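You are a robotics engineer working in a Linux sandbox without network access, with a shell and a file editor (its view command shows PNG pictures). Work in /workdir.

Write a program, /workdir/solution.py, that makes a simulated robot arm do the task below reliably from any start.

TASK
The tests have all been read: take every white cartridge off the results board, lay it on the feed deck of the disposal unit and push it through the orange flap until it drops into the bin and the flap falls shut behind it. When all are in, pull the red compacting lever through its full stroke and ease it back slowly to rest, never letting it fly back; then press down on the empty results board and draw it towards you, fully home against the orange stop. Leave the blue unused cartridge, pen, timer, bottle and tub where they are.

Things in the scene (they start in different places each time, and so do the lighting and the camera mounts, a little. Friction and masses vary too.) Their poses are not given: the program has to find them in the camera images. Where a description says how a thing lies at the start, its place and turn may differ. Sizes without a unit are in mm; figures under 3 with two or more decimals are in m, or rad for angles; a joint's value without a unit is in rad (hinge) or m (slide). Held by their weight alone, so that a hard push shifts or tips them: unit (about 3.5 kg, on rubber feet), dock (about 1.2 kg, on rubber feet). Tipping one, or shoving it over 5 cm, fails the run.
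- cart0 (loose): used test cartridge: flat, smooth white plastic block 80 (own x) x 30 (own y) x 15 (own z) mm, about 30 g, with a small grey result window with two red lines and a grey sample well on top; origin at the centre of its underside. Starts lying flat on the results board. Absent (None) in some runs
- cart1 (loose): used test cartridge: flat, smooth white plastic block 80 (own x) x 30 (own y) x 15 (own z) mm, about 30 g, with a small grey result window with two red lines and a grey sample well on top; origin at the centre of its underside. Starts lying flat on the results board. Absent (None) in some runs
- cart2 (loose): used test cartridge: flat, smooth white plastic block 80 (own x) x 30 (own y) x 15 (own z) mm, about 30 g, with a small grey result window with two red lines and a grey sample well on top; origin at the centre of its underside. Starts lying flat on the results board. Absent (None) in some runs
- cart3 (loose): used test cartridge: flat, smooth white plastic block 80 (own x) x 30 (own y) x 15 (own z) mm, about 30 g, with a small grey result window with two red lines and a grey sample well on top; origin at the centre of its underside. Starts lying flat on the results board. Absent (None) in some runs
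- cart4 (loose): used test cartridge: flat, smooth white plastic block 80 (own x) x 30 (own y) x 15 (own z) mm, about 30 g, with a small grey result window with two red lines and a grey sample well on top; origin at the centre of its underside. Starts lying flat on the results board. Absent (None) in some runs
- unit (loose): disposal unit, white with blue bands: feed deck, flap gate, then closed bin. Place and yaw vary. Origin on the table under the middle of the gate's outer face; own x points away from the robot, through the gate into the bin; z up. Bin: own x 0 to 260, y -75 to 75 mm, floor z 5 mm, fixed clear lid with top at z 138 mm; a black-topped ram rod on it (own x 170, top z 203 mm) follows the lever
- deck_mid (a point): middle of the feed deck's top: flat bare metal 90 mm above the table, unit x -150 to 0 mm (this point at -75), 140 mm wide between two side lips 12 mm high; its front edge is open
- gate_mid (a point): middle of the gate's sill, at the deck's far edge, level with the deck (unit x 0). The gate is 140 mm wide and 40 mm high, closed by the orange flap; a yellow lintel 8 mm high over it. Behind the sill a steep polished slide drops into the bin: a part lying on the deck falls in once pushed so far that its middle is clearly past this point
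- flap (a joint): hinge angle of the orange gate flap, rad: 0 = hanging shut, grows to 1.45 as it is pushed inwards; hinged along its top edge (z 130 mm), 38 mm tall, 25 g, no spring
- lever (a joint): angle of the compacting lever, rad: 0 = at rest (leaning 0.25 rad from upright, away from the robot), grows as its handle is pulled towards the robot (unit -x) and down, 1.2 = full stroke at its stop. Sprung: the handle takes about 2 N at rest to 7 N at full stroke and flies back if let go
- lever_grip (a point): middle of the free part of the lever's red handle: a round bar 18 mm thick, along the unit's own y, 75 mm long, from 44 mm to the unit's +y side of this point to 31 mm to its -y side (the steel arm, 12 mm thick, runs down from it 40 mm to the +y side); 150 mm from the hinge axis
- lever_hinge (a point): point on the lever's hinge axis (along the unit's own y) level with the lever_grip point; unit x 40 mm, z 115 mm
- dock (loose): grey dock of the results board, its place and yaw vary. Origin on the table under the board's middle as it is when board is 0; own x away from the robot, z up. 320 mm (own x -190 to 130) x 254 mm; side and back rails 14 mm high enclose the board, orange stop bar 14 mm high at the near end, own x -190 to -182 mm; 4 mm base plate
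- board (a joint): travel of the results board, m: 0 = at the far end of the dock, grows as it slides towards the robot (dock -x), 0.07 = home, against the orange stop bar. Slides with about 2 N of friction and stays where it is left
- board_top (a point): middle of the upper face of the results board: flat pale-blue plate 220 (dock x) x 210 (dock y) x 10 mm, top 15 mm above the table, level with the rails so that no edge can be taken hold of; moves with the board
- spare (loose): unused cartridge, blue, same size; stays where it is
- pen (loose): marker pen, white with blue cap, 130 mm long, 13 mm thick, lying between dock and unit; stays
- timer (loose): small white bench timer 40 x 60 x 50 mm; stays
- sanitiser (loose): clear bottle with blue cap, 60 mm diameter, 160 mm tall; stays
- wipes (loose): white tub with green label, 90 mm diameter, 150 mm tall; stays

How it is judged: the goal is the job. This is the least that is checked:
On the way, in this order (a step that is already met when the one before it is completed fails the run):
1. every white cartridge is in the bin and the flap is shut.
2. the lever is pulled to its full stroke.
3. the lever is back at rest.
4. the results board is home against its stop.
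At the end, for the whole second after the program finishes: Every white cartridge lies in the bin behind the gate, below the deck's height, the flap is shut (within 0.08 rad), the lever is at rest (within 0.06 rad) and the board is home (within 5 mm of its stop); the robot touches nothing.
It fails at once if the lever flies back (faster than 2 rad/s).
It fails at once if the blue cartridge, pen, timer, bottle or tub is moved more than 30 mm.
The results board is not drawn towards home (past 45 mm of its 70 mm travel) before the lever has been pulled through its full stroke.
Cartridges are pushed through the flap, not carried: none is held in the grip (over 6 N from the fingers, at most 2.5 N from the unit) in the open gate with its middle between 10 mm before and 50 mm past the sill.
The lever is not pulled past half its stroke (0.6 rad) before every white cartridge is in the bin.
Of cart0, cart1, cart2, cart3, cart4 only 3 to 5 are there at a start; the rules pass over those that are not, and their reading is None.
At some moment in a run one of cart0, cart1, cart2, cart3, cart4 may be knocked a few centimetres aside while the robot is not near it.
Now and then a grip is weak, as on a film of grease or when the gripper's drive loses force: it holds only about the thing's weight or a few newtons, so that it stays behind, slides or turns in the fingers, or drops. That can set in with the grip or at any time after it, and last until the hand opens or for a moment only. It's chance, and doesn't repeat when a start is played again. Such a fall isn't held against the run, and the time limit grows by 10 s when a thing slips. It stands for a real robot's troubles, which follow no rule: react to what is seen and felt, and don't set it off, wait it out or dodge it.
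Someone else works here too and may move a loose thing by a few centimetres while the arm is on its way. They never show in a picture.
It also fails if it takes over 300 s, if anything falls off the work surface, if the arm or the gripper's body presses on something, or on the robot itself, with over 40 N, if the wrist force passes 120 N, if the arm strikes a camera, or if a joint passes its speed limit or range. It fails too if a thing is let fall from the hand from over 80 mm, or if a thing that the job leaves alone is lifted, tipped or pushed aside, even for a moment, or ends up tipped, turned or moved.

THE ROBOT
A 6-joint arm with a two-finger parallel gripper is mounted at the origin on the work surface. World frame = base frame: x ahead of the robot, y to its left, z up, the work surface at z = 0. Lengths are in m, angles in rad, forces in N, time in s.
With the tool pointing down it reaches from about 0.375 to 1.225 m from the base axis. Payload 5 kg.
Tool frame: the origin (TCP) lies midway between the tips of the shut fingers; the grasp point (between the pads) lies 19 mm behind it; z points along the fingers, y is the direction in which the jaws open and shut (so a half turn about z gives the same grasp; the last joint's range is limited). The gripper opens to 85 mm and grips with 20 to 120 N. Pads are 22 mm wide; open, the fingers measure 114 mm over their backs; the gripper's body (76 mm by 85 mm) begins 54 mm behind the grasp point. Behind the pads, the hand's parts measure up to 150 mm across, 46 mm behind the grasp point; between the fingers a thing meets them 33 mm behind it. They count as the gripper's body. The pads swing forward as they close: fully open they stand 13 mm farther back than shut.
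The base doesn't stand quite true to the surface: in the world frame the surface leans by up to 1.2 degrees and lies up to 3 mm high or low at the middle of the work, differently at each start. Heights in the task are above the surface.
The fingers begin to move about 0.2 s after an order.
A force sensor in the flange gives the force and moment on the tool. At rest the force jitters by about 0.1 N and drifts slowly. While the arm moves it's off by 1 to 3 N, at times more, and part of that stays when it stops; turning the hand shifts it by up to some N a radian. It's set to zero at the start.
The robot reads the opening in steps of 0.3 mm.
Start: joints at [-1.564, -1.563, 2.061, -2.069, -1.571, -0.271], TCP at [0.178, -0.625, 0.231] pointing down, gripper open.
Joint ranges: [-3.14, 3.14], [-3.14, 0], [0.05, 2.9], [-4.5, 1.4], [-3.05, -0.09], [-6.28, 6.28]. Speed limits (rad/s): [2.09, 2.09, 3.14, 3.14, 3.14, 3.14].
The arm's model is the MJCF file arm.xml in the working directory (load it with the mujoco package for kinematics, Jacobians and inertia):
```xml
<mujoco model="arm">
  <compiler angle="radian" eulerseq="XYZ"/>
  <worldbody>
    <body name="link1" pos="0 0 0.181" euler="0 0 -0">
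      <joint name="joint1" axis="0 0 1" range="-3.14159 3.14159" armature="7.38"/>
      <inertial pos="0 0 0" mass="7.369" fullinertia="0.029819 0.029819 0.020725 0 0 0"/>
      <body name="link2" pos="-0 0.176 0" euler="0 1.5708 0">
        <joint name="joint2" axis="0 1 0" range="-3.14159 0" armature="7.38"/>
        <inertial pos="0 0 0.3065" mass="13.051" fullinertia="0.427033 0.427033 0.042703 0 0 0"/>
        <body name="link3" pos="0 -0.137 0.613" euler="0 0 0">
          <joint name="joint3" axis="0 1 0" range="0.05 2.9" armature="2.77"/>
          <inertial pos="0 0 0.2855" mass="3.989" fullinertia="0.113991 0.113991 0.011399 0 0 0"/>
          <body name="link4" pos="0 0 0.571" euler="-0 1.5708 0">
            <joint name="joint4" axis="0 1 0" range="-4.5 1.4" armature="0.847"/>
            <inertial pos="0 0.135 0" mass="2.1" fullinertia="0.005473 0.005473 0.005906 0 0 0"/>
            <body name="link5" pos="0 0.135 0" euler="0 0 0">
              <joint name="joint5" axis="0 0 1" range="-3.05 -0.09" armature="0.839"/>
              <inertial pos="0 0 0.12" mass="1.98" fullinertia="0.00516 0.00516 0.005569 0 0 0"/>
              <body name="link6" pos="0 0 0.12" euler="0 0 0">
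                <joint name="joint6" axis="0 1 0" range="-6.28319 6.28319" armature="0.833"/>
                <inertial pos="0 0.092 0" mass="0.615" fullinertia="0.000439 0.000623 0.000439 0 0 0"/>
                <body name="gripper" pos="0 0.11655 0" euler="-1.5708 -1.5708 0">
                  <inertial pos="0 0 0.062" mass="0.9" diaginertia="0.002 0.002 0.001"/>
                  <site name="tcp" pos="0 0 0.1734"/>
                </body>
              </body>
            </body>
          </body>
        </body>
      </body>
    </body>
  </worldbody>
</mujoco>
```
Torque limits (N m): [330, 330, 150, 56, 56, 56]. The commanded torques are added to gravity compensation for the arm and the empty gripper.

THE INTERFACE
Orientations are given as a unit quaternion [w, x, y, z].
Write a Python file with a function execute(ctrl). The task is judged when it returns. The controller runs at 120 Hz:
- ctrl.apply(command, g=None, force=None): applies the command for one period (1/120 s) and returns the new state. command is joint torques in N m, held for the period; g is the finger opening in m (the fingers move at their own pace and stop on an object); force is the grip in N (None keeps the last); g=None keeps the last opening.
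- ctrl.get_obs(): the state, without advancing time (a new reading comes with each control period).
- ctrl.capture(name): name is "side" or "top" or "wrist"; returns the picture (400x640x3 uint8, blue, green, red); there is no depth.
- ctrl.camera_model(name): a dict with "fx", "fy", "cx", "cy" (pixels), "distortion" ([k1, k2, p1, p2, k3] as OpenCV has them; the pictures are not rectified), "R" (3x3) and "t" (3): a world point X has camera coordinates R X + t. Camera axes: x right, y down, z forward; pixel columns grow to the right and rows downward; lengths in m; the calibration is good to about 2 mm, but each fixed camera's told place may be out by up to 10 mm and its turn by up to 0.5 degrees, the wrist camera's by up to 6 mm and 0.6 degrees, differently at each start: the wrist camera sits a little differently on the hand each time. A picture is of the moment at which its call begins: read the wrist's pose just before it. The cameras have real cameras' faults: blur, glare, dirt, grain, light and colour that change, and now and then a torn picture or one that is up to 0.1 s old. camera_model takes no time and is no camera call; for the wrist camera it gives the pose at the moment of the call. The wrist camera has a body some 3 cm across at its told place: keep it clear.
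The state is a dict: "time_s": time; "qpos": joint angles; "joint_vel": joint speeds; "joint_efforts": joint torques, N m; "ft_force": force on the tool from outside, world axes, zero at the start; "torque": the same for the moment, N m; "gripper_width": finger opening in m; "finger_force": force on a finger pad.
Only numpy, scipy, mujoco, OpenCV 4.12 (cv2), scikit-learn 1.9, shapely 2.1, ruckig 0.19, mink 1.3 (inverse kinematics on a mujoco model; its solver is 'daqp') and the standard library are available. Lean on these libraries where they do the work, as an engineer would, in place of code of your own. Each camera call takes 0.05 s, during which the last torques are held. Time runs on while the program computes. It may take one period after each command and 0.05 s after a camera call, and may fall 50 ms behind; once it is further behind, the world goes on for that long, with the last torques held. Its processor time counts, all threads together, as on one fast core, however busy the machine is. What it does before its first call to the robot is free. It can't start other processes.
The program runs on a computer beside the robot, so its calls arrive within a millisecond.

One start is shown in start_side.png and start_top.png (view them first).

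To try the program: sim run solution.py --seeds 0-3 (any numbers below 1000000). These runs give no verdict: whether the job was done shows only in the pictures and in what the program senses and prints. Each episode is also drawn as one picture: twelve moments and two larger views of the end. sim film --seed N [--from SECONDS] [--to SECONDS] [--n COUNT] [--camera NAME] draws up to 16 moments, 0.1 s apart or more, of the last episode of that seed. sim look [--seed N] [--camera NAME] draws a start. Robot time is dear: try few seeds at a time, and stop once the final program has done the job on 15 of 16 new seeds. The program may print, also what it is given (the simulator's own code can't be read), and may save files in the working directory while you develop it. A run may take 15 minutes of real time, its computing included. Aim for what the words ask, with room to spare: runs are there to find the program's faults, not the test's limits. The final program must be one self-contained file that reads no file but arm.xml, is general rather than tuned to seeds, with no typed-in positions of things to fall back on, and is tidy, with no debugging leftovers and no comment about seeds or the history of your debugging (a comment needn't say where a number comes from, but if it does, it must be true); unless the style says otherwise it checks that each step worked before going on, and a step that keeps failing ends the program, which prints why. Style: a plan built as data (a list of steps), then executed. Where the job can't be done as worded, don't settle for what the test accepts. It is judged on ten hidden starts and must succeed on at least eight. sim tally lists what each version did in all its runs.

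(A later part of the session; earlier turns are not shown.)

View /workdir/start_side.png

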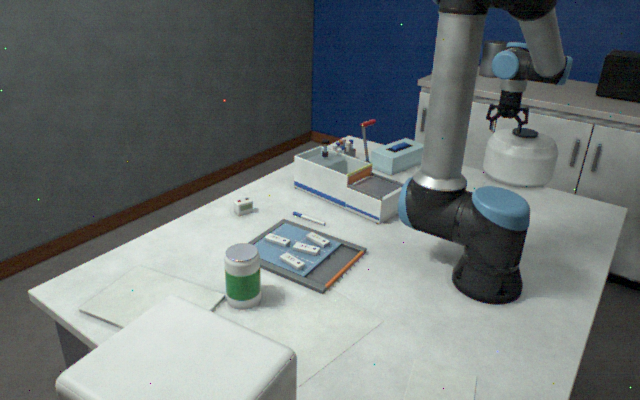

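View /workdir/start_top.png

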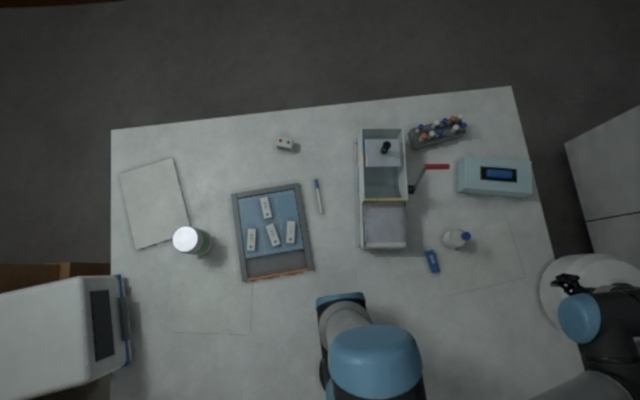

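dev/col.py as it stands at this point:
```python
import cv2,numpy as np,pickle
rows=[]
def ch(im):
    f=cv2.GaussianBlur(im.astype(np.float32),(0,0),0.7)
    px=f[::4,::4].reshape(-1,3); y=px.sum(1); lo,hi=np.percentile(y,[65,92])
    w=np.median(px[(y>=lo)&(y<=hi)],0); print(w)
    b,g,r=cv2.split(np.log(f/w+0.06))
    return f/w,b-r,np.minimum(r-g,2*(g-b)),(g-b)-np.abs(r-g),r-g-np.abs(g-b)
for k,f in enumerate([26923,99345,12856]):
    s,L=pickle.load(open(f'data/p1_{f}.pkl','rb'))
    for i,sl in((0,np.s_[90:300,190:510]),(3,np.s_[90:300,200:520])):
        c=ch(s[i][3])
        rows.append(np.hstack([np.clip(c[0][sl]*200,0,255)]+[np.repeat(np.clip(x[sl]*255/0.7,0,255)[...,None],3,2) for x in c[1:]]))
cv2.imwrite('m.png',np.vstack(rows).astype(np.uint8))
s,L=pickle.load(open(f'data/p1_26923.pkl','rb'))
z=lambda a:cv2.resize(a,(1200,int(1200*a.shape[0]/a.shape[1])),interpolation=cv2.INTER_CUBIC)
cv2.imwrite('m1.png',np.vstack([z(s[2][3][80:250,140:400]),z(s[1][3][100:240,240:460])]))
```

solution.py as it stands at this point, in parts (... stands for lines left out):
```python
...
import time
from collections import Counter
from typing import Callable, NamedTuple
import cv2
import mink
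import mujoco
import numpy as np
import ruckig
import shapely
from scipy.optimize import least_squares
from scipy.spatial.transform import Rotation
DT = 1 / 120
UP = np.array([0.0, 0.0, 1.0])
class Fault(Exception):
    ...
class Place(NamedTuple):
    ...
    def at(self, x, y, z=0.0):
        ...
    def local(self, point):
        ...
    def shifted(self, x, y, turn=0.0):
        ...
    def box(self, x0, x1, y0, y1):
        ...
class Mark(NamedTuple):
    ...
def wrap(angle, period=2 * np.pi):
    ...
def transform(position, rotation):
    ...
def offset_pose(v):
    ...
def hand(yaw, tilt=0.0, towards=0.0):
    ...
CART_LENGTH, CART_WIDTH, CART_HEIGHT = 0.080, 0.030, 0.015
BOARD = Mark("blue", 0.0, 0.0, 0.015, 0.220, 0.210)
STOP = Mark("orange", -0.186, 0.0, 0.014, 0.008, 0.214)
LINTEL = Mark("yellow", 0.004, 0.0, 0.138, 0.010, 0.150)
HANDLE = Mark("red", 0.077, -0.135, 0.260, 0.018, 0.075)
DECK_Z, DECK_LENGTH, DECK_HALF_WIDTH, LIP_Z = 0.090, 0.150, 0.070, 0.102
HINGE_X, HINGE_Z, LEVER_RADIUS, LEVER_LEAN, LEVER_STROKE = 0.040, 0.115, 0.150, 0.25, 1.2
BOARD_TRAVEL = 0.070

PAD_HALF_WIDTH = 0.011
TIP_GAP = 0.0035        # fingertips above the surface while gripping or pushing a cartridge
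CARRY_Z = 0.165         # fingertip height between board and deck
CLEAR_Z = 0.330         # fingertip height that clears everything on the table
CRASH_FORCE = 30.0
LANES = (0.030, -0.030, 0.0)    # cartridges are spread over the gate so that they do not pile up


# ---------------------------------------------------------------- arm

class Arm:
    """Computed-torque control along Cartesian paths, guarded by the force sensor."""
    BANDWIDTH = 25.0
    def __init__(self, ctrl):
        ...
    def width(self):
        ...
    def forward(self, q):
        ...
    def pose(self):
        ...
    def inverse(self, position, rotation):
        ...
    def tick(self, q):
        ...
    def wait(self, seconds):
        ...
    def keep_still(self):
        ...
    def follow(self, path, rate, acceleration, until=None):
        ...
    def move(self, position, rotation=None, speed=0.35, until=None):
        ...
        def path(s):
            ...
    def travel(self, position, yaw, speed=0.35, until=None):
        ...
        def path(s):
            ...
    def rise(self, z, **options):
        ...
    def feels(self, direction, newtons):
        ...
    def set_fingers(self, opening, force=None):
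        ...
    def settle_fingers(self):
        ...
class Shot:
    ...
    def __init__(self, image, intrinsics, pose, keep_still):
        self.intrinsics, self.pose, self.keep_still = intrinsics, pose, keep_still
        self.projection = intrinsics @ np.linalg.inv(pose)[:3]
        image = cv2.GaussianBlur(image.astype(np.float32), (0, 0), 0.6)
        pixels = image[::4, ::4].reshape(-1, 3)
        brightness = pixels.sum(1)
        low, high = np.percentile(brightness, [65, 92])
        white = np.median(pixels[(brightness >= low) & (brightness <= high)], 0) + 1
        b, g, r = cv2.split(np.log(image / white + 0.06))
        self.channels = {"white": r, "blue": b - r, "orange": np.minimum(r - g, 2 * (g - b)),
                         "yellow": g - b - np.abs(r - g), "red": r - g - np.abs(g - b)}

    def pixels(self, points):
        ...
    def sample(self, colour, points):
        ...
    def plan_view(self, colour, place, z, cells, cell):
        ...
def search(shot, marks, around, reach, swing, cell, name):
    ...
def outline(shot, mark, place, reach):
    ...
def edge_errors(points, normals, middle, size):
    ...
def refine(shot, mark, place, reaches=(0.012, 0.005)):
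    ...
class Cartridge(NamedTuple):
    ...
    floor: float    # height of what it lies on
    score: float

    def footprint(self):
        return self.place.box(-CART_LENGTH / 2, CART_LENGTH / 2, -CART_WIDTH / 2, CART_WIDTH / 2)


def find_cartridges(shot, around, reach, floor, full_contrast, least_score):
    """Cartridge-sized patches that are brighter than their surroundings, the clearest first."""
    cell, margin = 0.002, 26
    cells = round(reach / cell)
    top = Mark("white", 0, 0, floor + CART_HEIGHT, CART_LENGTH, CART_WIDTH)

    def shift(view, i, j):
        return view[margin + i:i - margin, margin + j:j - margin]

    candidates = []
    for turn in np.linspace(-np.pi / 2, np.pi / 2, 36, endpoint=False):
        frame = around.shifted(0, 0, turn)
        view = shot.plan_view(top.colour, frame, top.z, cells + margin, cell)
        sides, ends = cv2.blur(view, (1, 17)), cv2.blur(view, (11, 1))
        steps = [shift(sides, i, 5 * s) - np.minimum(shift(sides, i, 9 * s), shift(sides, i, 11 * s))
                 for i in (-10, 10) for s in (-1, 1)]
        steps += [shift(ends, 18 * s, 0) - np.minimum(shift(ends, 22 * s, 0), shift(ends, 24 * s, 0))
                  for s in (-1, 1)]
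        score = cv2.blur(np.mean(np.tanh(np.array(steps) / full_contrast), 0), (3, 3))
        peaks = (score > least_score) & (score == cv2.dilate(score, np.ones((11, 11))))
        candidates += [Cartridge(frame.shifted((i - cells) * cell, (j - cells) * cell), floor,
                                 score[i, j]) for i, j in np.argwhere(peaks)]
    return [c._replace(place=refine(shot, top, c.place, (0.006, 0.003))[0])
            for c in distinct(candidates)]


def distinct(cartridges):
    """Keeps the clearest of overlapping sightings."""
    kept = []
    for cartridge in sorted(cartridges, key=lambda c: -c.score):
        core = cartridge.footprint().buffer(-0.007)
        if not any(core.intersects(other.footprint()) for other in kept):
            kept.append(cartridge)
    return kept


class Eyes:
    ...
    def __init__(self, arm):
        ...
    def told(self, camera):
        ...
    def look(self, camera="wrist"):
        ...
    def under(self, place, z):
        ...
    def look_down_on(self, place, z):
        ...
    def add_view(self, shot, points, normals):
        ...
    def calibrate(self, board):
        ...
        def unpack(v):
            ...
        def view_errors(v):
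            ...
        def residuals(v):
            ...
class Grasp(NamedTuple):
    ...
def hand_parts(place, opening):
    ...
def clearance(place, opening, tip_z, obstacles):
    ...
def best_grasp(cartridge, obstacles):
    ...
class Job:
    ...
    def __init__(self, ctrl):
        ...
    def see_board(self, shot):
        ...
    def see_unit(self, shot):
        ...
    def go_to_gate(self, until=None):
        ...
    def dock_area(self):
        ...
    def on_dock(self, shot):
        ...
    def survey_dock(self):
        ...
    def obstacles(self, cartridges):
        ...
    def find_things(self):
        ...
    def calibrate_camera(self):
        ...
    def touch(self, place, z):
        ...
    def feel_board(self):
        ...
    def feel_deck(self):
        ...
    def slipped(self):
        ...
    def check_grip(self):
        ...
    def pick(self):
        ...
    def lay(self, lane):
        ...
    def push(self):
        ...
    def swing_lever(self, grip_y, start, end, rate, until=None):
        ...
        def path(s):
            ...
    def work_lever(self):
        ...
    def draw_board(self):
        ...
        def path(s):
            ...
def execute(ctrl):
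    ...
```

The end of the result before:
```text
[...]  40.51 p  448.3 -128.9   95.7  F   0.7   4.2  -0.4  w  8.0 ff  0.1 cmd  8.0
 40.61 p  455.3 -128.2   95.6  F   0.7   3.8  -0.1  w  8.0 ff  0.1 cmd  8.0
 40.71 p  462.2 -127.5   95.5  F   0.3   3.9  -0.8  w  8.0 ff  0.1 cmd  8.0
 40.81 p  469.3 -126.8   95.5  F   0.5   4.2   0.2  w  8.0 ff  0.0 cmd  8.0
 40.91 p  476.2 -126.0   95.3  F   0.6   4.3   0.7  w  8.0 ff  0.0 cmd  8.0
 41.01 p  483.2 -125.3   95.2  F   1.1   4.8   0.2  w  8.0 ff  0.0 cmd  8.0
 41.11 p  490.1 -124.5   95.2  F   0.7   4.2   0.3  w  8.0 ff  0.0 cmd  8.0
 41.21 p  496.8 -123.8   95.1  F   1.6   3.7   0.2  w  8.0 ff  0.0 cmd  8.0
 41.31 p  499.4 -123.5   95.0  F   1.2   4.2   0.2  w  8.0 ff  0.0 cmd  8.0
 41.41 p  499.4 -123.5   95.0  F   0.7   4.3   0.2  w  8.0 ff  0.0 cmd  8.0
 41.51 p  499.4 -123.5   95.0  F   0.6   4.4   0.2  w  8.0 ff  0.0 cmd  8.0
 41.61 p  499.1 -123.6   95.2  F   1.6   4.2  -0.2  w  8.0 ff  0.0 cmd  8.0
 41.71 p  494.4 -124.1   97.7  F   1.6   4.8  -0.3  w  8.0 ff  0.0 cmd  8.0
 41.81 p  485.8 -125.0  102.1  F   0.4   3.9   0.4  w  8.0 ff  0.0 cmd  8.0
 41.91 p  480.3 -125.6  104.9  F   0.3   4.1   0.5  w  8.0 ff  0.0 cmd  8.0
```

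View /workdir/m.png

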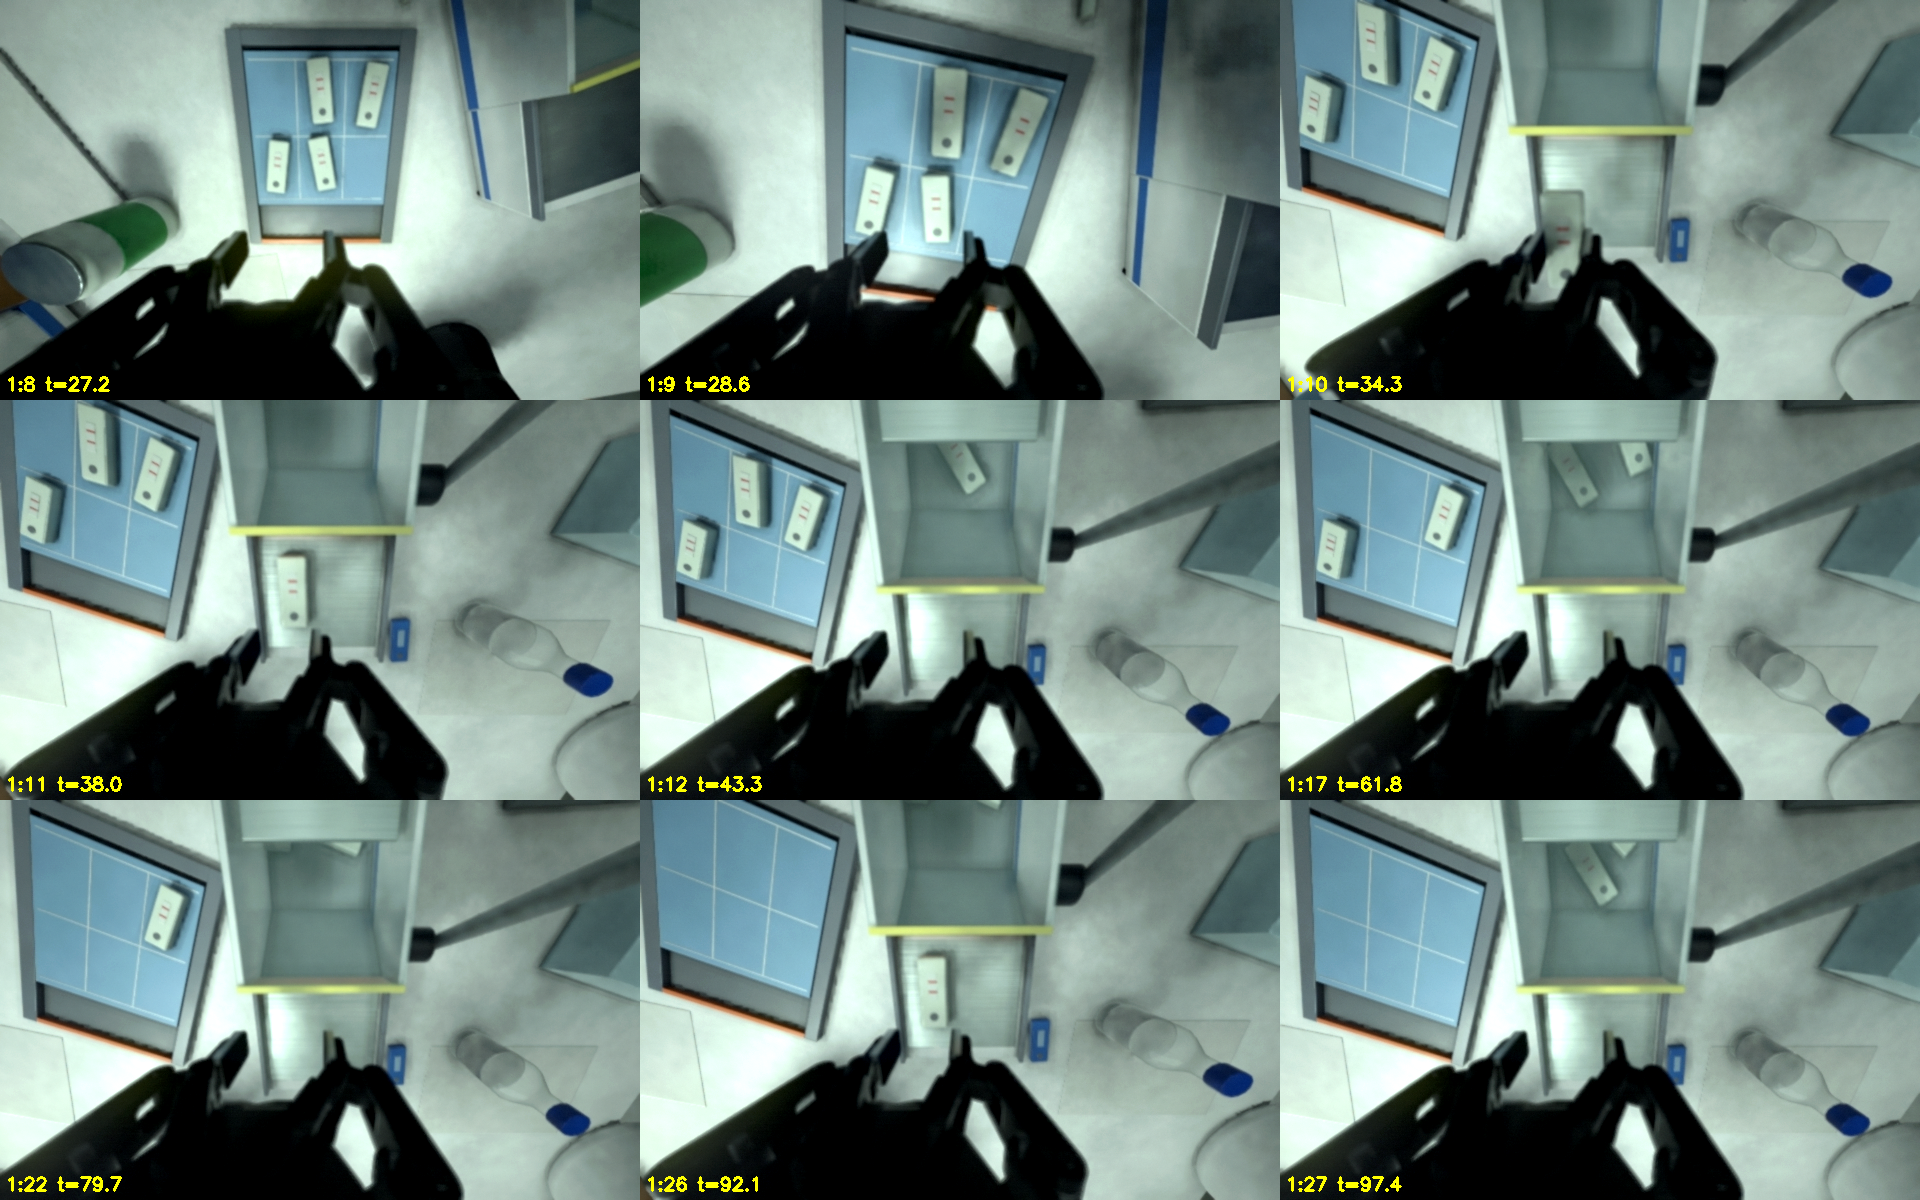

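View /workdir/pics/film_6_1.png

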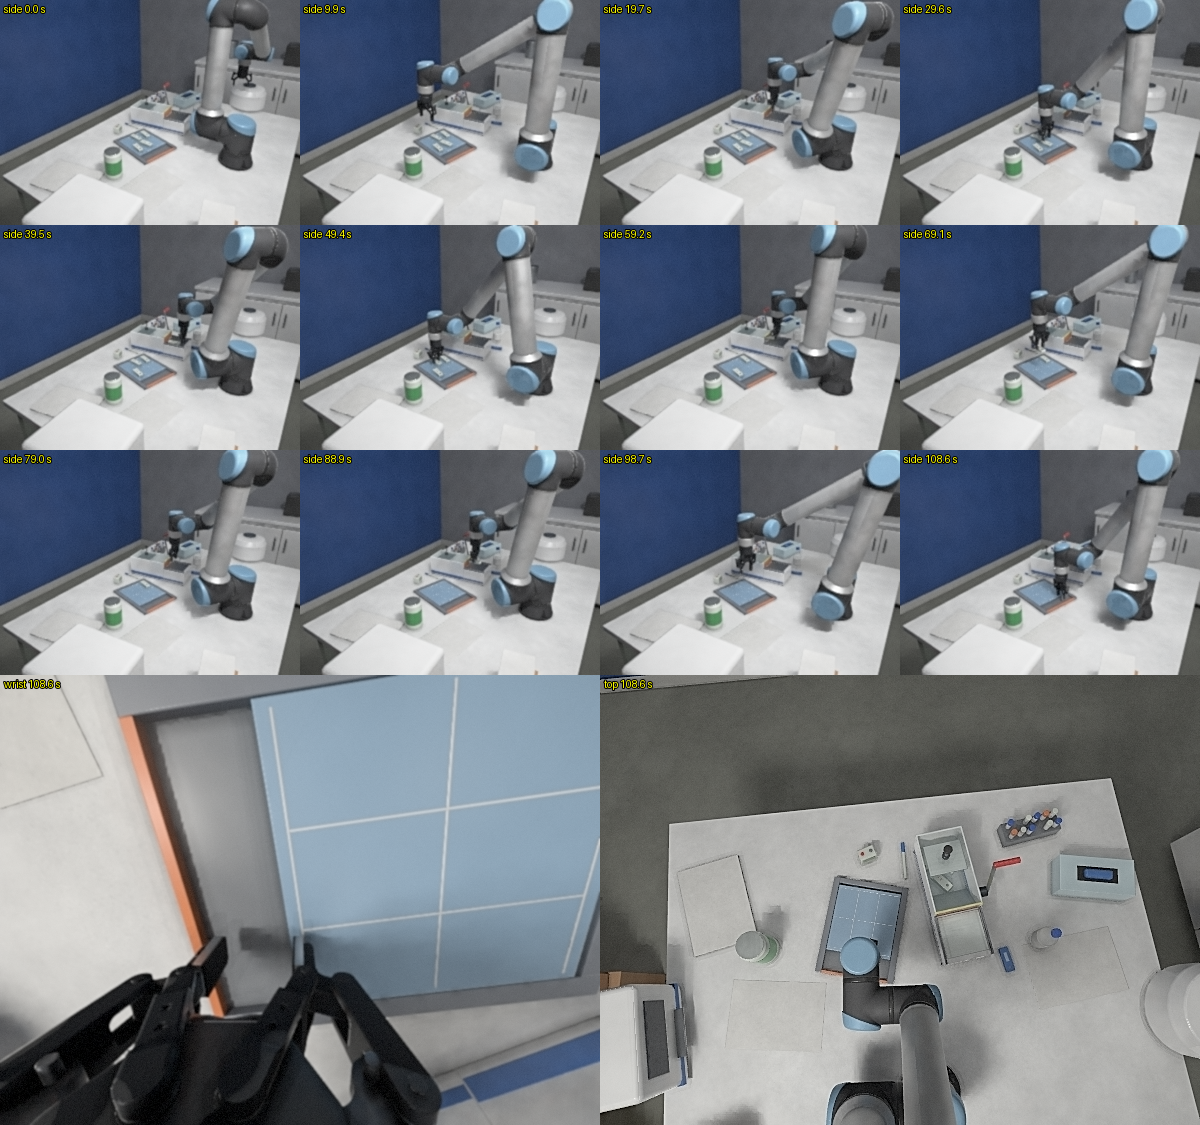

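```bash
cd /workdir; cat > dev/ed.py <<'E'
def sub(old,new,path='solution.py'):
    s=open(path).read(); assert s.count(old)==1,(s.count(old),old); open(path,'w').write(s.replace(old,new))
def between(a,b,new,path='solution.py'):
    s=open(path).read(); i=s.index(a); j=s.index(b,i) if b else len(s); open(path,'w').write(s[:i]+new+s[j:])
E
cat > dev/e1.py <<'E'
from ed import *
between('def find_cartridges','def distinct','''def find_cartridges(shot, around, reach, floor, full_contrast):
    """Cartridge-sized patches, evenly bright and darker all round; a sample well adds credit."""
    cell, margin = 0.002, 26
    cells = round(reach / cell)
    top = Mark("white", 0, 0, floor + CART_HEIGHT, CART_LENGTH, CART_WIDTH)

    def shift(view, i, j):
        return view[margin + i:i - margin, margin + j:j - margin]

    candidates = []
    for turn in np.linspace(-np.pi / 2, np.pi / 2, 36, endpoint=False):
        frame = around.shifted(0, 0, turn)
        view = shot.plan_view(top.colour, frame, top.z, cells + margin, cell)
        sides, ends, spots = (cv2.blur(view, size) for size in ((1, 17), (11, 1), (3, 3)))
        strips = [[shift(sides, i, s * j) for j in (5, 9, 10)] for i in (-10, 10) for s in (-1, 1)]
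        strips += [[shift(ends, s * i, 0) for i in (18, 22, 23)] for s in (-1, 1)]
        inside, near, far = np.array(strips).swapaxes(0, 1)
        edges = np.tanh((inside - np.minimum(near, far)) / full_contrast).mean(0)
        uneven = (np.ptp(inside, axis=0) - 0.3).clip(0)
        well = np.max([np.min([shift(view, i + di, dj) for di, dj in ((4, 0), (-4, 0), (0, 4), (0, -4))], 0)
                       - shift(spots, i, 0) for i in (-13, 13)], 0)
        score = cv2.blur(edges - 2 * uneven, (3, 3)) + 0.35 * np.tanh((well - 0.04).clip(0) / 0.1)
        peaks = (score > THRESH) & (score == cv2.dilate(score, np.ones((11, 11))))
        candidates += [Cartridge(frame.shifted((i - cells) * cell, (j - cells) * cell), floor,
                                 score[i, j]) for i, j in np.argwhere(peaks)]
    return [c._replace(place=refine(shot, top, c.place, (0.006, 0.003))[0])
            for c in distinct(c for c in candidates if c.in_view(shot))]


THRESH = 0.6
''')
sub('''CART_WIDTH / 2, CART_WIDTH / 2)

''','''CART_WIDTH / 2, CART_WIDTH / 2)

    def in_view(self, shot):
        """Whether it lies wholly in the part of a wrist picture that the hand does not cover."""
        corners = self.place.at(np.array([-1, -1, 1, 1]) * (CART_LENGTH / 2 + 0.005),
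                                np.array([-1, 1, -1, 1]) * (CART_WIDTH / 2 + 0.005),
                                self.floor + CART_HEIGHT)
        pixels = shot.pixels(corners)
        return bool(np.all((pixels > 0) & (pixels < CLEAR_OF_HAND)))

''')
sub('''CRASH_FORCE = 30.0
''','''CRASH_FORCE = 30.0
CLEAR_OF_HAND = (640, 232)      # columns and rows of the wrist picture above the fingertips
''')
E
PYTHONPATH=dev python dev/e1.py; cat > dev/off.py <<'E'
import sys,pickle; sys.path.insert(0,'/workdir')
from solution import *
np.set_printoptions(precision=3,suppress=True,linewidth=170)
_C={}
def load(s):
    if s not in _C: _C[s]=pickle.load(open(f'/workdir/data/s{s}.pkl','rb'))
    return _C[s]
def shot(s,i):
    im,K,P,t=load(s)['shots'][i]; sh=Shot(im,K,P,lambda:None); sh.channels['img']=im; return sh
def fmt(cs): return ' '.join('(%.3f %.3f %.2f|%.2f)'%(*c.place,c.score) for c in cs)
E
cat > dev/t1.py <<'E'
from off import *
b=Place(.5457,.1455,-.2735);u=Place(.527,-.1505,.1065)
for i in (5,8,9,13,14,18,19,23,24,28,29,30): print(i,fmt(find_cartridges(shot(1,i),b,.19,.015,.2)))
for i in (7,11,16,21,26): print('deck',i,fmt(find_cartridges(shot(1,i),u.shifted(-.07,0),.08,.09,.08)))
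for i in (8,28): print('table',i,fmt(find_cartridges(shot(1,i),Place(.5,0,0),.2,.0,.08)))
c=find_cartridges(shot(1,9),b,.19,.015,.2)[0]
A=shot(1,9).plan_view('img',c.place,.03,250,.0002)
B=shot(1,11).plan_view('img',u,.138,250,.0004);C=shot(1,11).plan_view('img',u.shifted(-.075,0),.09,250,.0004)
for im in (A,B,C):
    im[250,::6]=0; im[::6,250]=0
cv2.imwrite('m.png',np.hstack([A,B,C])); print(refine(shot(1,11),LINTEL,u))
E
PYTHONPATH=dev python dev/t1.py
```

View /workdir/m.png

```text
Traceback (most recent call last):
  File "/workdir/dev/t1.py", line 1, in <module>
    from off import *
  File "/workdir/dev/off.py", line 2, in <module>
    from solution import *
  File "/workdir/solution.py", line 11, in <module>
    import cv2
ModuleNotFoundError: No module named 'cv2'
```

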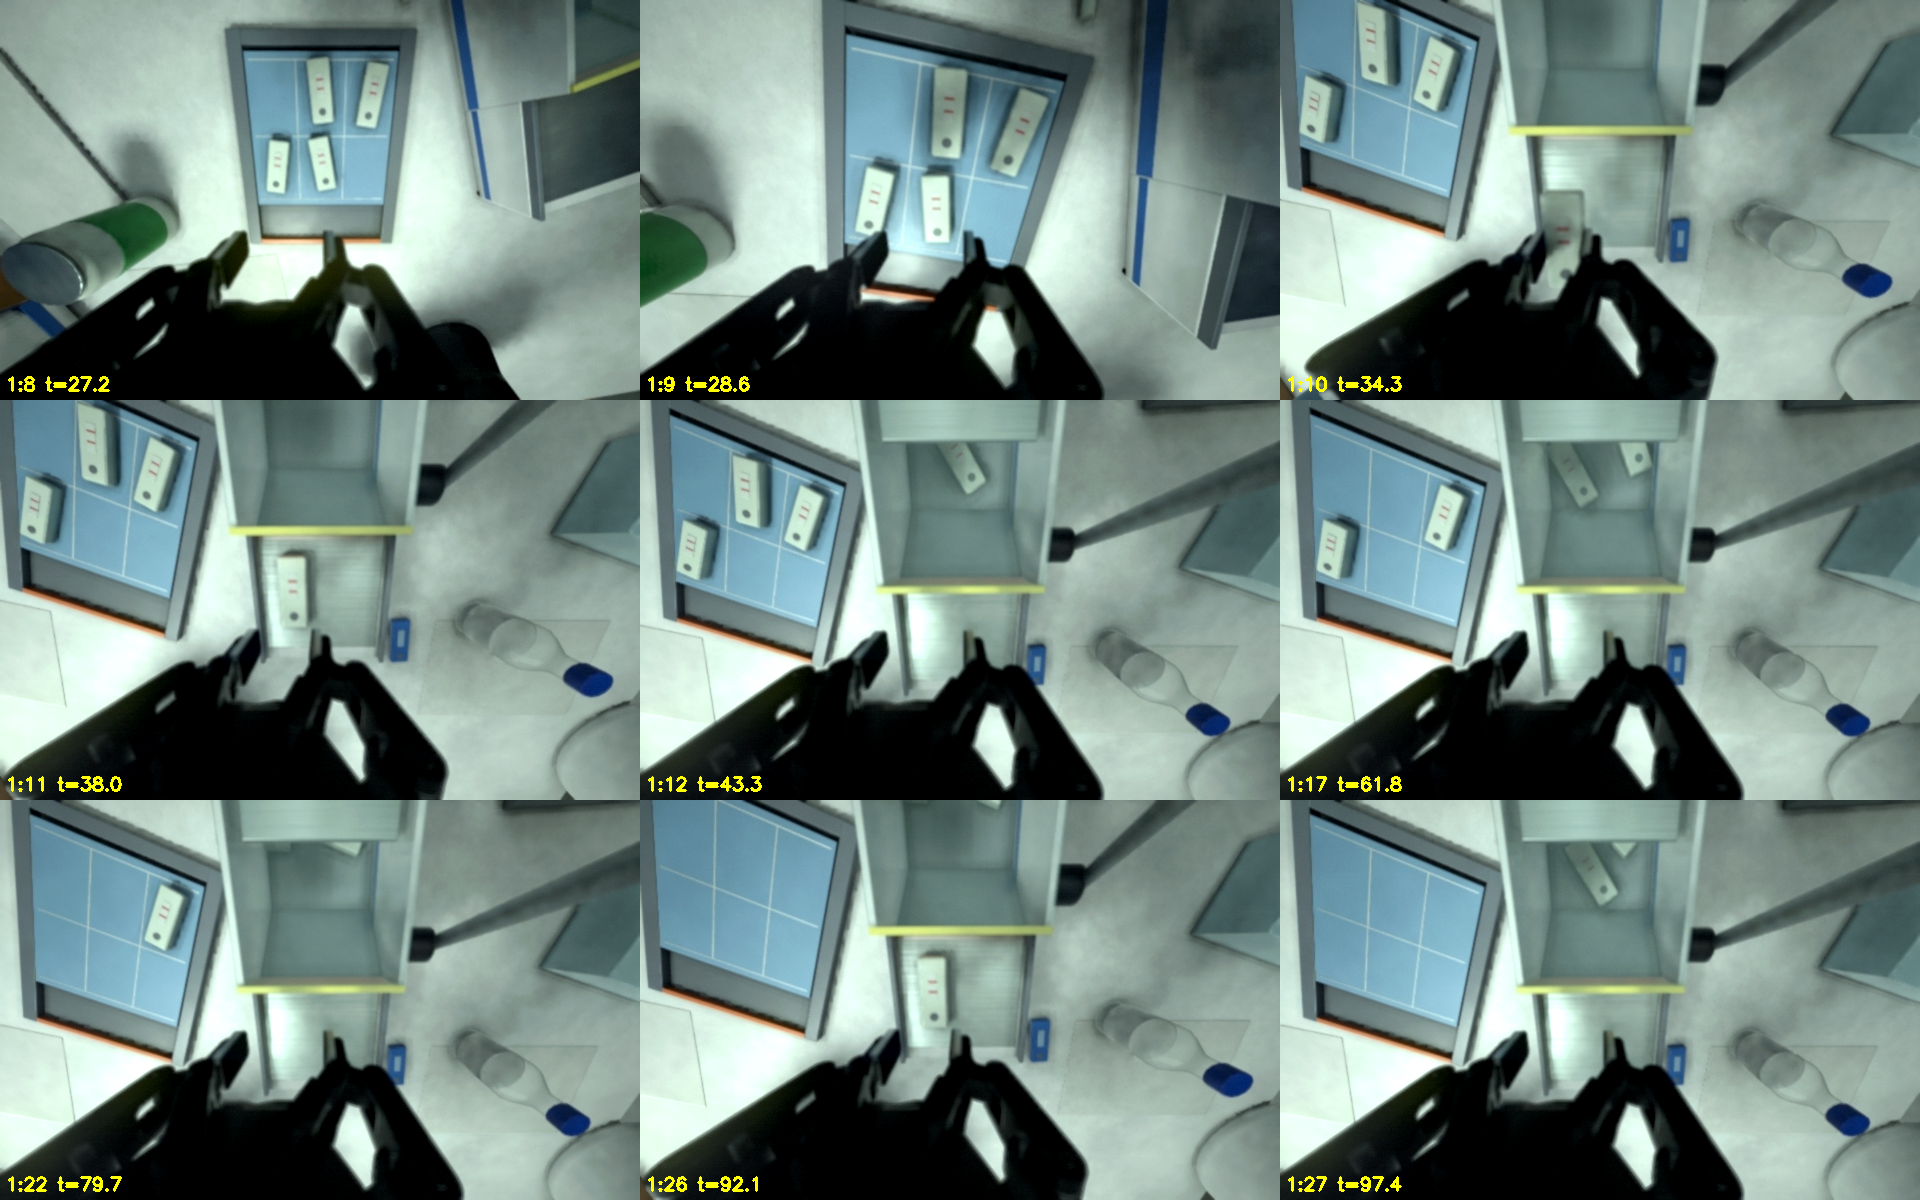

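```bash
cd /workdir; grep -c THRESH solution.py; python dev/t1.py
```

View /workdir/m.png

```text
2
5 (0.504 0.155 -0.09|1.34) (0.519 0.222 -0.42|1.34) (0.576 0.064 -0.42|1.30) (0.600 0.131 -0.18|1.29) (0.516 -0.105 0.62|0.60)
8 (0.505 0.155 -0.09|1.34) (0.519 0.222 -0.42|1.34) (0.600 0.131 -0.17|1.28) (0.576 0.064 -0.42|1.27)
9 (0.576 0.064 -0.42|1.31) (0.600 0.131 -0.18|1.23) (0.523 0.161 -1.30|0.62) (0.577 0.193 1.02|0.61)
13 (0.519 0.222 -0.41|1.34) (0.576 0.065 -0.42|1.28) (0.600 0.131 -0.17|1.28)
14 (0.626 0.087 -0.21|0.78) (0.662 -0.011 0.98|0.73) (0.659 0.196 -0.31|0.61)
18 (0.519 0.222 -0.41|1.34) (0.577 0.064 -0.42|1.30) (0.639 0.203 -0.28|0.62)
19 (0.576 0.064 -0.42|1.22)
23 (0.577 0.065 -0.42|1.30) (0.612 0.114 0.43|0.60)
24 (0.666 -0.000 -1.05|0.82) (0.599 0.055 0.48|0.63)
28 
29 (0.623 0.227 -0.53|0.61)
30 
deck 7 (0.462 -0.112 0.14|0.95) (0.486 -0.062 0.39|0.76) (0.513 -0.185 0.93|0.65)
deck 11 (0.464 -0.127 0.13|0.94) (0.508 -0.176 0.87|0.84) (0.493 -0.062 0.33|0.76)
deck 16 (0.462 -0.112 -0.11|0.91) (0.483 -0.063 0.37|0.77) (0.508 -0.167 0.79|0.74) (0.441 -0.165 -1.39|0.66) (0.548 -0.186 0.65|0.60)
deck 21 (0.504 -0.191 0.47|0.97) (0.493 -0.114 -0.23|0.93) (0.483 -0.063 0.40|0.77) (0.451 -0.184 -1.33|0.67)
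deck 26 (0.464 -0.128 0.13|0.89) (0.507 -0.177 0.91|0.85) (0.493 -0.062 0.32|0.76)
table 8 (0.503 0.155 -0.09|1.35) (0.603 0.130 -0.17|1.31) (0.578 0.060 -0.42|1.31) (0.475 0.217 0.88|0.98) (0.519 -0.103 -0.02|0.77) (0.572 0.183 -0.41|0.77) (0.535 -0.188 -0.89|0.76) (0.421 -0.130 0.82|0.71) (0.361 -0.134 0.85|0.70) (0.580 -0.021 -0.61|0.68) (0.515 0.090 1.30|0.67) (0.434 0.105 1.28|0.63) (0.450 -0.208 0.12|0.60)
table 28 (0.530 -0.101 -0.02|0.78) (0.531 -0.188 -0.90|0.75) (0.458 -0.123 0.73|0.72) (0.363 -0.134 0.80|0.71) (0.455 0.171 1.28|0.70) (0.587 -0.037 0.71|0.67) (0.555 0.143 1.28|0.65) (0.452 -0.207 0.15|0.61)
(Place(x=np.float64(0.5272287000100886), y=np.float64(-0.15097504971449527), yaw=np.float64(0.10555929766381193)), Mark(colour='yellow', x=0.004, y=0.0, z=0.138, length=np.float64(0.007844924102026493), width=np.float64(0.15099934719520855)))
```

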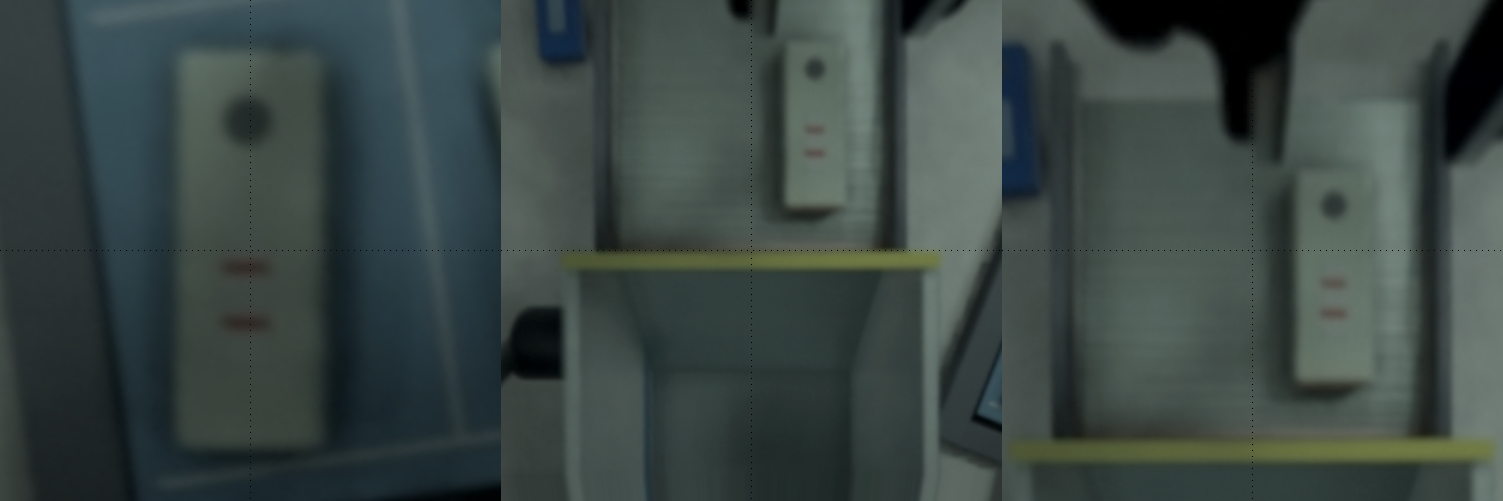

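```bash
cd /workdir; cat > dev/e2.py <<'E'
from ed import *
between('def find_cartridges','def distinct','''CELL, MARGIN = 0.002, 26    # grid on which cartridges are sought, and its border in cells


def outline_score(view):
    """0 to 1 for each cell: how well a sharp-edged, plain cartridge along the rows fits there."""
    def at(values, i, j):
        return values[MARGIN + i:i - MARGIN, MARGIN + j:j - MARGIN]

    along, across = np.gradient(view)
    sides, ends = np.abs(cv2.blur(across, (1, 9))), np.abs(cv2.blur(along, (5, 1)))
    slope = cv2.blur(np.hypot(along, across), (1, 9))
    rough = np.mean([at(slope, i, j) for i in (-12, 0, 12) for j in (-4, 4)], 0)
    edges = [np.maximum(at(sides, i, 7 * s), at(sides, i, 8 * s))
             for i in (-14, 0, 14) for s in (-1, 1)]
    edges += [np.maximum(at(ends, 20 * s, j), at(ends, 21 * s, j))
              for j in (-3, 3) for s in (-1, 1)]
    return np.tanh(np.array(edges) / (rough + 0.008) - 0.5).mean(0)


def print_score(view):
    """Correlation for each cell with the sample well and the two lines, either way round."""
    x, y = np.mgrid[-17:18, -4:5] * CELL
    well = np.hypot(x + 0.026, y) < 0.005
    lines = sum(np.exp(-((x - at) / 0.0015) ** 2) for at in (0.0035, 0.0145)) * (np.abs(y) < 0.005)
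    pattern = cv2.GaussianBlur(-np.float32(well + lines), (0, 0), 0.9)
    scores = [cv2.matchTemplate(view, p, cv2.TM_CCOEFF_NORMED) for p in (pattern, pattern[::-1])]
    return np.maximum(*scores)[MARGIN - 17:17 - MARGIN, MARGIN - 4:4 - MARGIN]


def find_cartridges(shot, around, reach, floor, area):
    """Cartridges lying at the height `floor` with their middles in `area`, either face up."""
    cells = round(reach / CELL)
    top = Mark("light", 0, 0, floor + CART_HEIGHT, CART_LENGTH, CART_WIDTH)
    candidates = []
    for turn in np.linspace(-np.pi / 2, np.pi / 2, 45, endpoint=False):
        frame = around.shifted(0, 0, turn)
        light, green = (shot.plan_view(colour, frame, top.z, cells + MARGIN, CELL)
                        for colour in ("light", "print"))
        score = outline_score(light) + 2.5 * (print_score(green) - 0.6).clip(0)
        peaks = (score > THRESH) & (score == cv2.dilate(score, np.ones((11, 11))))
        candidates += [Cartridge(frame.shifted((i - cells) * CELL, (j - cells) * CELL), floor,
                                 score[i, j]) for i, j in np.argwhere(peaks)]
    found = []
    for cartridge in distinct(c for c in candidates
                              if c.in_view(shot) and shapely.contains_xy(area, *c.place[:2])):
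        place, seen = refine(shot, top, cartridge.place, (0.004,))
        sound = abs(seen.width - CART_WIDTH) < 0.003 and abs(place.yaw - cartridge.place.yaw) < 0.07
        found.append(cartridge._replace(place=place) if sound else cartridge)
    return found


THRESH = 0.5
''')
sub('{"white": r,','{"light": r, "print": g,')
E
python dev/e2.py; cat > dev/t1.py <<'E'
from off import *
b=Place(.5457,.1455,-.2735);u=Place(.527,-.1505,.1065); A=shapely.box(-5,-5,5,5)
t=time.time()
for i in (1,2,3,5,8,9,13,14,18,19,23,24,28,29,30): print(i,fmt(find_cartridges(shot(1,i),b,.19,.015,A)))
print((time.time()-t)/15)
for i in (7,11,16,21,26): print('deck',i,fmt(find_cartridges(shot(1,i),u.shifted(-.07,0),.08,.09,A)))
for i in (8,28): print('table',i,fmt(find_cartridges(shot(1,i),Place(.5,0,0),.2,.0,A)))
for f in [26923,12856]:
    s,_=pickle.load(open(f'data/p1_{f}.pkl','rb'))
    for i in (5,8):
        c=s[i][1]; sh=Shot(s[i][3],shot(1,1).intrinsics,np.linalg.inv(transform(c['t'],c['R'])),lambda:None)
        print(f,i,fmt(find_cartridges(sh,Place(.6,.17,0),.19,.015,A)))
E
python dev/t1.py
```

```text
1 (0.572 0.062 -0.42|1.92) (0.501 0.152 -0.09|1.90) (0.515 0.219 -0.41|1.90) (0.596 0.128 -0.19|1.84) (0.670 0.179 -1.84|0.70) (0.588 0.088 -0.31|0.70) (0.750 0.140 -0.73|0.68) (0.422 0.230 -1.84|0.67) (0.487 0.181 -0.10|0.63) (0.636 0.058 -1.84|0.63) (0.605 0.181 -0.31|0.62) (0.530 0.254 -0.28|0.57) (0.571 0.028 -0.31|0.57) (0.396 0.137 1.23|0.57) (0.512 0.090 1.25|0.57) (0.451 0.103 0.69|0.56) (0.718 -0.022 0.14|0.52)
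2 (0.500 0.154 -0.09|1.90) (0.514 0.221 -0.41|1.89) (0.571 0.064 -0.42|1.85) (0.595 0.130 -0.18|1.75) (0.709 -0.010 -0.03|0.73) (0.578 0.098 -0.27|0.67) (0.419 0.227 -1.84|0.67) (0.602 0.182 -0.31|0.66) (0.569 0.029 -0.31|0.65) (0.509 0.092 1.23|0.63) (0.391 0.127 -1.84|0.59) (0.445 0.110 -1.80|0.58) (0.505 0.183 -0.17|0.57) (0.565 -0.028 0.67|0.56) (0.757 0.103 -1.08|0.56) (0.526 0.253 -0.35|0.55) (0.609 0.210 -0.24|0.51) (0.681 0.110 0.25|0.51)
3 (0.523 0.224 -0.41|1.90) (0.510 0.157 -0.09|1.88) (0.580 0.067 -0.42|1.87) (0.605 0.133 -0.17|1.79) (0.431 0.240 -1.84|0.70) (0.593 0.103 -0.24|0.67) (0.504 0.188 0.04|0.64) (0.520 0.097 1.27|0.61) (0.610 0.188 -0.31|0.59) (0.762 0.120 0.39|0.59) (0.666 0.241 -0.31|0.57) (0.405 0.128 0.78|0.57) (0.456 0.108 1.15|0.57) (0.581 0.033 -0.31|0.56) (0.695 0.040 -0.01|0.55) (0.616 0.218 -0.29|0.54) (0.538 0.258 -0.24|0.53) (0.669 0.175 -1.84|0.52)
5 (0.504 0.155 -0.09|1.87) (0.519 0.222 -0.41|1.84) (0.600 0.131 -0.18|1.05) (0.576 0.064 -0.42|1.00) (0.514 0.178 -0.11|0.67) (0.645 0.182 -1.84|0.66) (0.560 0.034 -0.31|0.65) (0.579 0.101 -0.33|0.65) (0.508 0.095 -1.84|0.61) (0.571 -0.028 0.81|0.60) (0.661 0.237 -0.31|0.59) (0.596 0.191 -0.23|0.59) (0.531 0.257 -0.31|0.58) (0.456 0.107 0.81|0.56) (0.605 0.217 -0.31|0.54) (0.396 0.131 -1.84|0.52)
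8 (0.505 0.155 -0.09|1.90) (0.519 0.222 -0.41|1.88) (0.600 0.131 -0.18|1.00) (0.576 0.064 -0.42|1.00) (0.559 0.034 -0.31|0.70) (0.639 0.184 -1.84|0.66) (0.592 0.098 -0.20|0.66) (0.509 0.181 -0.10|0.64) (0.511 0.097 -1.84|0.62) (0.452 0.104 1.23|0.59) (0.571 -0.028 0.81|0.58) (0.666 0.172 -1.86|0.58) (0.533 0.256 -0.24|0.58) (0.577 0.196 1.23|0.57) (0.634 0.061 -1.84|0.56) (0.401 0.132 -1.84|0.56) (0.663 0.236 -0.31|0.56)
9 (0.576 0.064 -0.42|1.22) (0.600 0.131 -0.18|1.00) (0.586 0.099 -0.26|0.70) (0.636 0.060 -1.86|0.64) (0.572 0.034 -0.19|0.64) (0.516 0.094 1.21|0.62) (0.638 0.176 -1.84|0.62) (0.667 0.171 -1.83|0.62) (0.582 0.194 -1.84|0.62) (0.575 -0.026 0.74|0.61) (0.535 0.234 -1.34|0.56) (0.540 -0.016 0.76|0.53) (0.606 -0.036 0.60|0.51)
13 (0.519 0.222 -0.41|1.89) (0.576 0.065 -0.42|1.00) (0.600 0.131 -0.18|1.00) (0.559 0.034 -0.31|0.68) (0.638 0.180 -1.84|0.67) (0.592 0.098 -0.20|0.65) (0.531 0.153 -1.86|0.61) (0.686 0.186 -1.79|0.59) (0.570 -0.027 0.86|0.58) (0.463 0.183 -1.85|0.56) (0.535 0.256 -0.31|0.54) (0.437 0.095 1.24|0.53) (0.583 0.200 -1.57|0.52) (0.644 0.037 -1.84|0.51)
14 (0.617 0.127 -0.18|0.85) (0.690 0.183 -1.77|0.72) (0.652 0.035 -1.84|0.71) (0.660 -0.019 0.09|0.63) (0.640 0.177 -1.84|0.61) (0.615 0.074 0.98|0.59) (0.689 0.054 -1.69|0.57) (0.717 0.158 -1.74|0.51)
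18 (0.519 0.222 -0.41|1.86) (0.577 0.064 -0.42|1.00) (0.560 0.034 -0.31|0.68) (0.532 0.153 -1.75|0.64) (0.570 -0.026 0.84|0.63) (0.582 0.122 -0.19|0.62) (0.606 0.183 -0.44|0.60) (0.593 0.149 -0.31|0.58) (0.475 0.173 -1.83|0.57) (0.686 0.187 -1.80|0.56) (0.535 0.253 -0.33|0.56) (0.633 0.056 -1.84|0.51) (0.437 0.095 1.24|0.51)
19 (0.576 0.064 -0.43|1.02) (0.667 0.173 -1.86|0.78) (0.618 0.115 1.23|0.72) (0.527 0.157 -1.83|0.66) (0.573 -0.021 0.81|0.64) (0.557 0.132 -1.83|0.63) (0.559 0.039 -0.38|0.61) (0.482 0.080 -0.28|0.61) (0.594 0.187 -0.31|0.60) (0.624 0.211 -0.38|0.60) (0.537 -0.011 0.74|0.57) (0.663 0.236 -0.31|0.54)
23 (0.577 0.065 -0.42|1.00) (0.560 0.034 -0.31|0.70) (0.584 0.121 -0.31|0.62) (0.588 0.150 -0.24|0.62) (0.571 -0.027 0.87|0.61) (0.687 0.185 -1.85|0.58) (0.641 0.054 -1.84|0.58) (0.539 -0.105 0.79|0.55) (0.437 0.095 1.24|0.54) (0.600 0.201 0.40|0.51)
24 (0.692 0.176 -1.80|0.72) (0.650 0.031 1.24|0.68) (0.579 0.024 -0.33|0.61) (0.621 0.106 1.23|0.60) (0.653 0.183 1.12|0.56) (0.590 -0.037 0.39|0.55) (0.711 0.074 0.28|0.53)
28 (0.589 0.151 -0.31|0.61) (0.571 -0.028 0.81|0.61) (0.582 0.124 -0.30|0.60) (0.686 0.187 -1.80|0.59) (0.401 0.132 -1.84|0.58) (0.602 0.049 -1.84|0.58) (0.651 0.197 1.23|0.51) (0.604 0.200 0.41|0.50) (0.538 0.022 -0.24|0.50) (0.550 0.224 -1.77|0.50)
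29 (0.516 0.245 -0.24|0.72) (0.607 0.220 -0.31|0.64) (0.599 0.188 -0.24|0.62) (0.651 0.244 -0.31|0.62) (0.447 0.305 -0.24|0.55) (0.508 0.212 -0.24|0.55)
30 (0.520 0.244 -0.24|0.75) (0.665 0.199 -1.84|0.66) (0.612 0.221 -0.27|0.63) (0.449 0.305 -0.24|0.51)
0.2829263210296631
deck 7 (0.510 -0.138 -1.46|0.63) (0.489 -0.066 0.63|0.54)
deck 11 (0.465 -0.127 0.14|1.74) (0.517 -0.133 -1.46|0.58) (0.475 -0.186 -0.77|0.57) (0.489 -0.066 0.63|0.55)
deck 16 (0.517 -0.128 -1.45|0.68) (0.490 -0.186 -0.07|0.66) (0.490 -0.219 0.09|0.60) (0.489 -0.066 0.63|0.56) (0.492 -0.133 -1.43|0.51)
deck 21 (0.467 -0.156 0.11|1.44) (0.521 -0.135 -1.46|0.68) (0.482 -0.193 0.07|0.62) (0.469 -0.112 0.16|0.59) (0.489 -0.066 0.63|0.57)
deck 26 (0.464 -0.128 0.13|1.72) (0.516 -0.179 1.29|0.57) (0.490 -0.067 0.63|0.55)
table 8 (0.502 0.155 -0.08|1.87) (0.604 0.130 -0.17|1.13) (0.578 0.060 -0.41|1.00) (0.517 0.225 -0.59|0.75) (0.590 0.085 -0.45|0.63) (0.643 0.182 1.43|0.62) (0.511 0.084 1.42|0.60) (0.448 0.100 1.29|0.60) (0.585 0.205 -1.49|0.57) (0.384 -0.201 0.10|0.57) (0.579 0.023 -0.31|0.57) (0.357 -0.132 1.08|0.56) (0.474 -0.106 0.15|0.56) (0.505 0.182 -0.11|0.56) (0.573 -0.034 0.80|0.56) (0.470 -0.138 0.10|0.53) (0.529 -0.129 1.47|0.53) (0.470 -0.172 0.10|0.51)
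table 28 (0.360 -0.135 0.94|0.64) (0.609 0.054 1.29|0.63) (0.544 0.073 1.29|0.61) (0.384 -0.201 0.10|0.61) (0.593 0.151 -0.31|0.61) (0.567 -0.252 1.00|0.60) (0.573 -0.034 0.80|0.59) (0.474 -0.106 0.17|0.59) (0.503 0.081 1.31|0.58) (0.470 -0.170 0.10|0.57) (0.584 0.118 -0.31|0.57) (0.447 0.100 1.22|0.56) (0.534 -0.122 1.22|0.56) (0.400 0.160 1.29|0.53) (0.535 -0.253 1.01|0.52) (0.601 0.203 -1.06|0.51)
26923 5 (0.546 0.176 0.24|1.93) (0.654 0.116 -0.10|1.91) (0.650 0.190 0.18|1.89) (0.654 0.146 -0.10|0.75) (0.573 0.244 -1.50|0.61) (0.663 0.258 -1.50|0.61) (0.453 0.223 -1.49|0.61) (0.671 0.311 0.03|0.60) (0.606 0.247 -1.36|0.58) (0.643 0.358 -0.59|0.56) (0.506 0.243 -1.46|0.56) (0.447 0.287 0.10|0.53) (0.706 0.258 -1.50|0.50)
26923 8 (0.658 0.121 -0.10|1.92) (0.654 0.196 0.17|1.85) (0.549 0.182 0.24|1.84) (0.615 0.437 0.73|0.64) (0.571 0.248 -1.38|0.61) (0.474 0.055 0.10|0.61) (0.657 0.154 -0.03|0.60) (0.642 -0.011 0.30|0.60) (0.670 0.259 -1.43|0.58) (0.526 0.113 -1.50|0.58) (0.450 0.293 0.10|0.58) (0.610 0.246 -1.43|0.57) (0.591 0.127 -1.47|0.57) (0.461 0.234 -0.73|0.57) (0.637 0.381 0.56|0.54) (0.533 -0.068 -1.20|0.52) (0.514 0.235 -1.43|0.52) (0.472 0.116 1.08|0.51) (0.569 0.025 0.97|0.50) (0.657 0.317 0.10|0.50) (0.659 0.045 -0.10|0.50)
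12856 5 (0.652 0.142 -0.27|1.89) (0.566 0.179 -0.24|1.80) (0.545 0.116 -0.31|1.37) (0.553 0.146 -0.38|0.70) (0.612 0.227 1.22|0.60) (0.434 0.332 1.51|0.59) (0.701 0.190 1.36|0.59) (0.836 0.192 0.74|0.58) (0.643 0.207 1.22|0.56) (0.556 0.249 1.29|0.56) (0.735 0.200 1.17|0.52) (0.456 0.141 -1.00|0.52) (0.505 0.285 -0.45|0.52) (0.527 0.320 -0.31|0.51)
12856 8 (0.654 0.149 -0.27|1.92) (0.545 0.123 -0.48|1.90) (0.568 0.186 -0.24|1.84) (0.548 0.154 -0.38|0.69) (0.661 0.088 1.08|0.63) (0.601 0.104 1.15|0.59) (0.659 0.180 -0.17|0.58) (0.615 0.233 1.11|0.57) (0.440 0.107 -0.33|0.55) (0.495 0.276 0.56|0.54) (0.523 0.091 -0.38|0.54) (0.442 0.345 0.09|0.53) (0.452 0.164 -1.34|0.52) (0.557 0.256 1.22|0.52)
```

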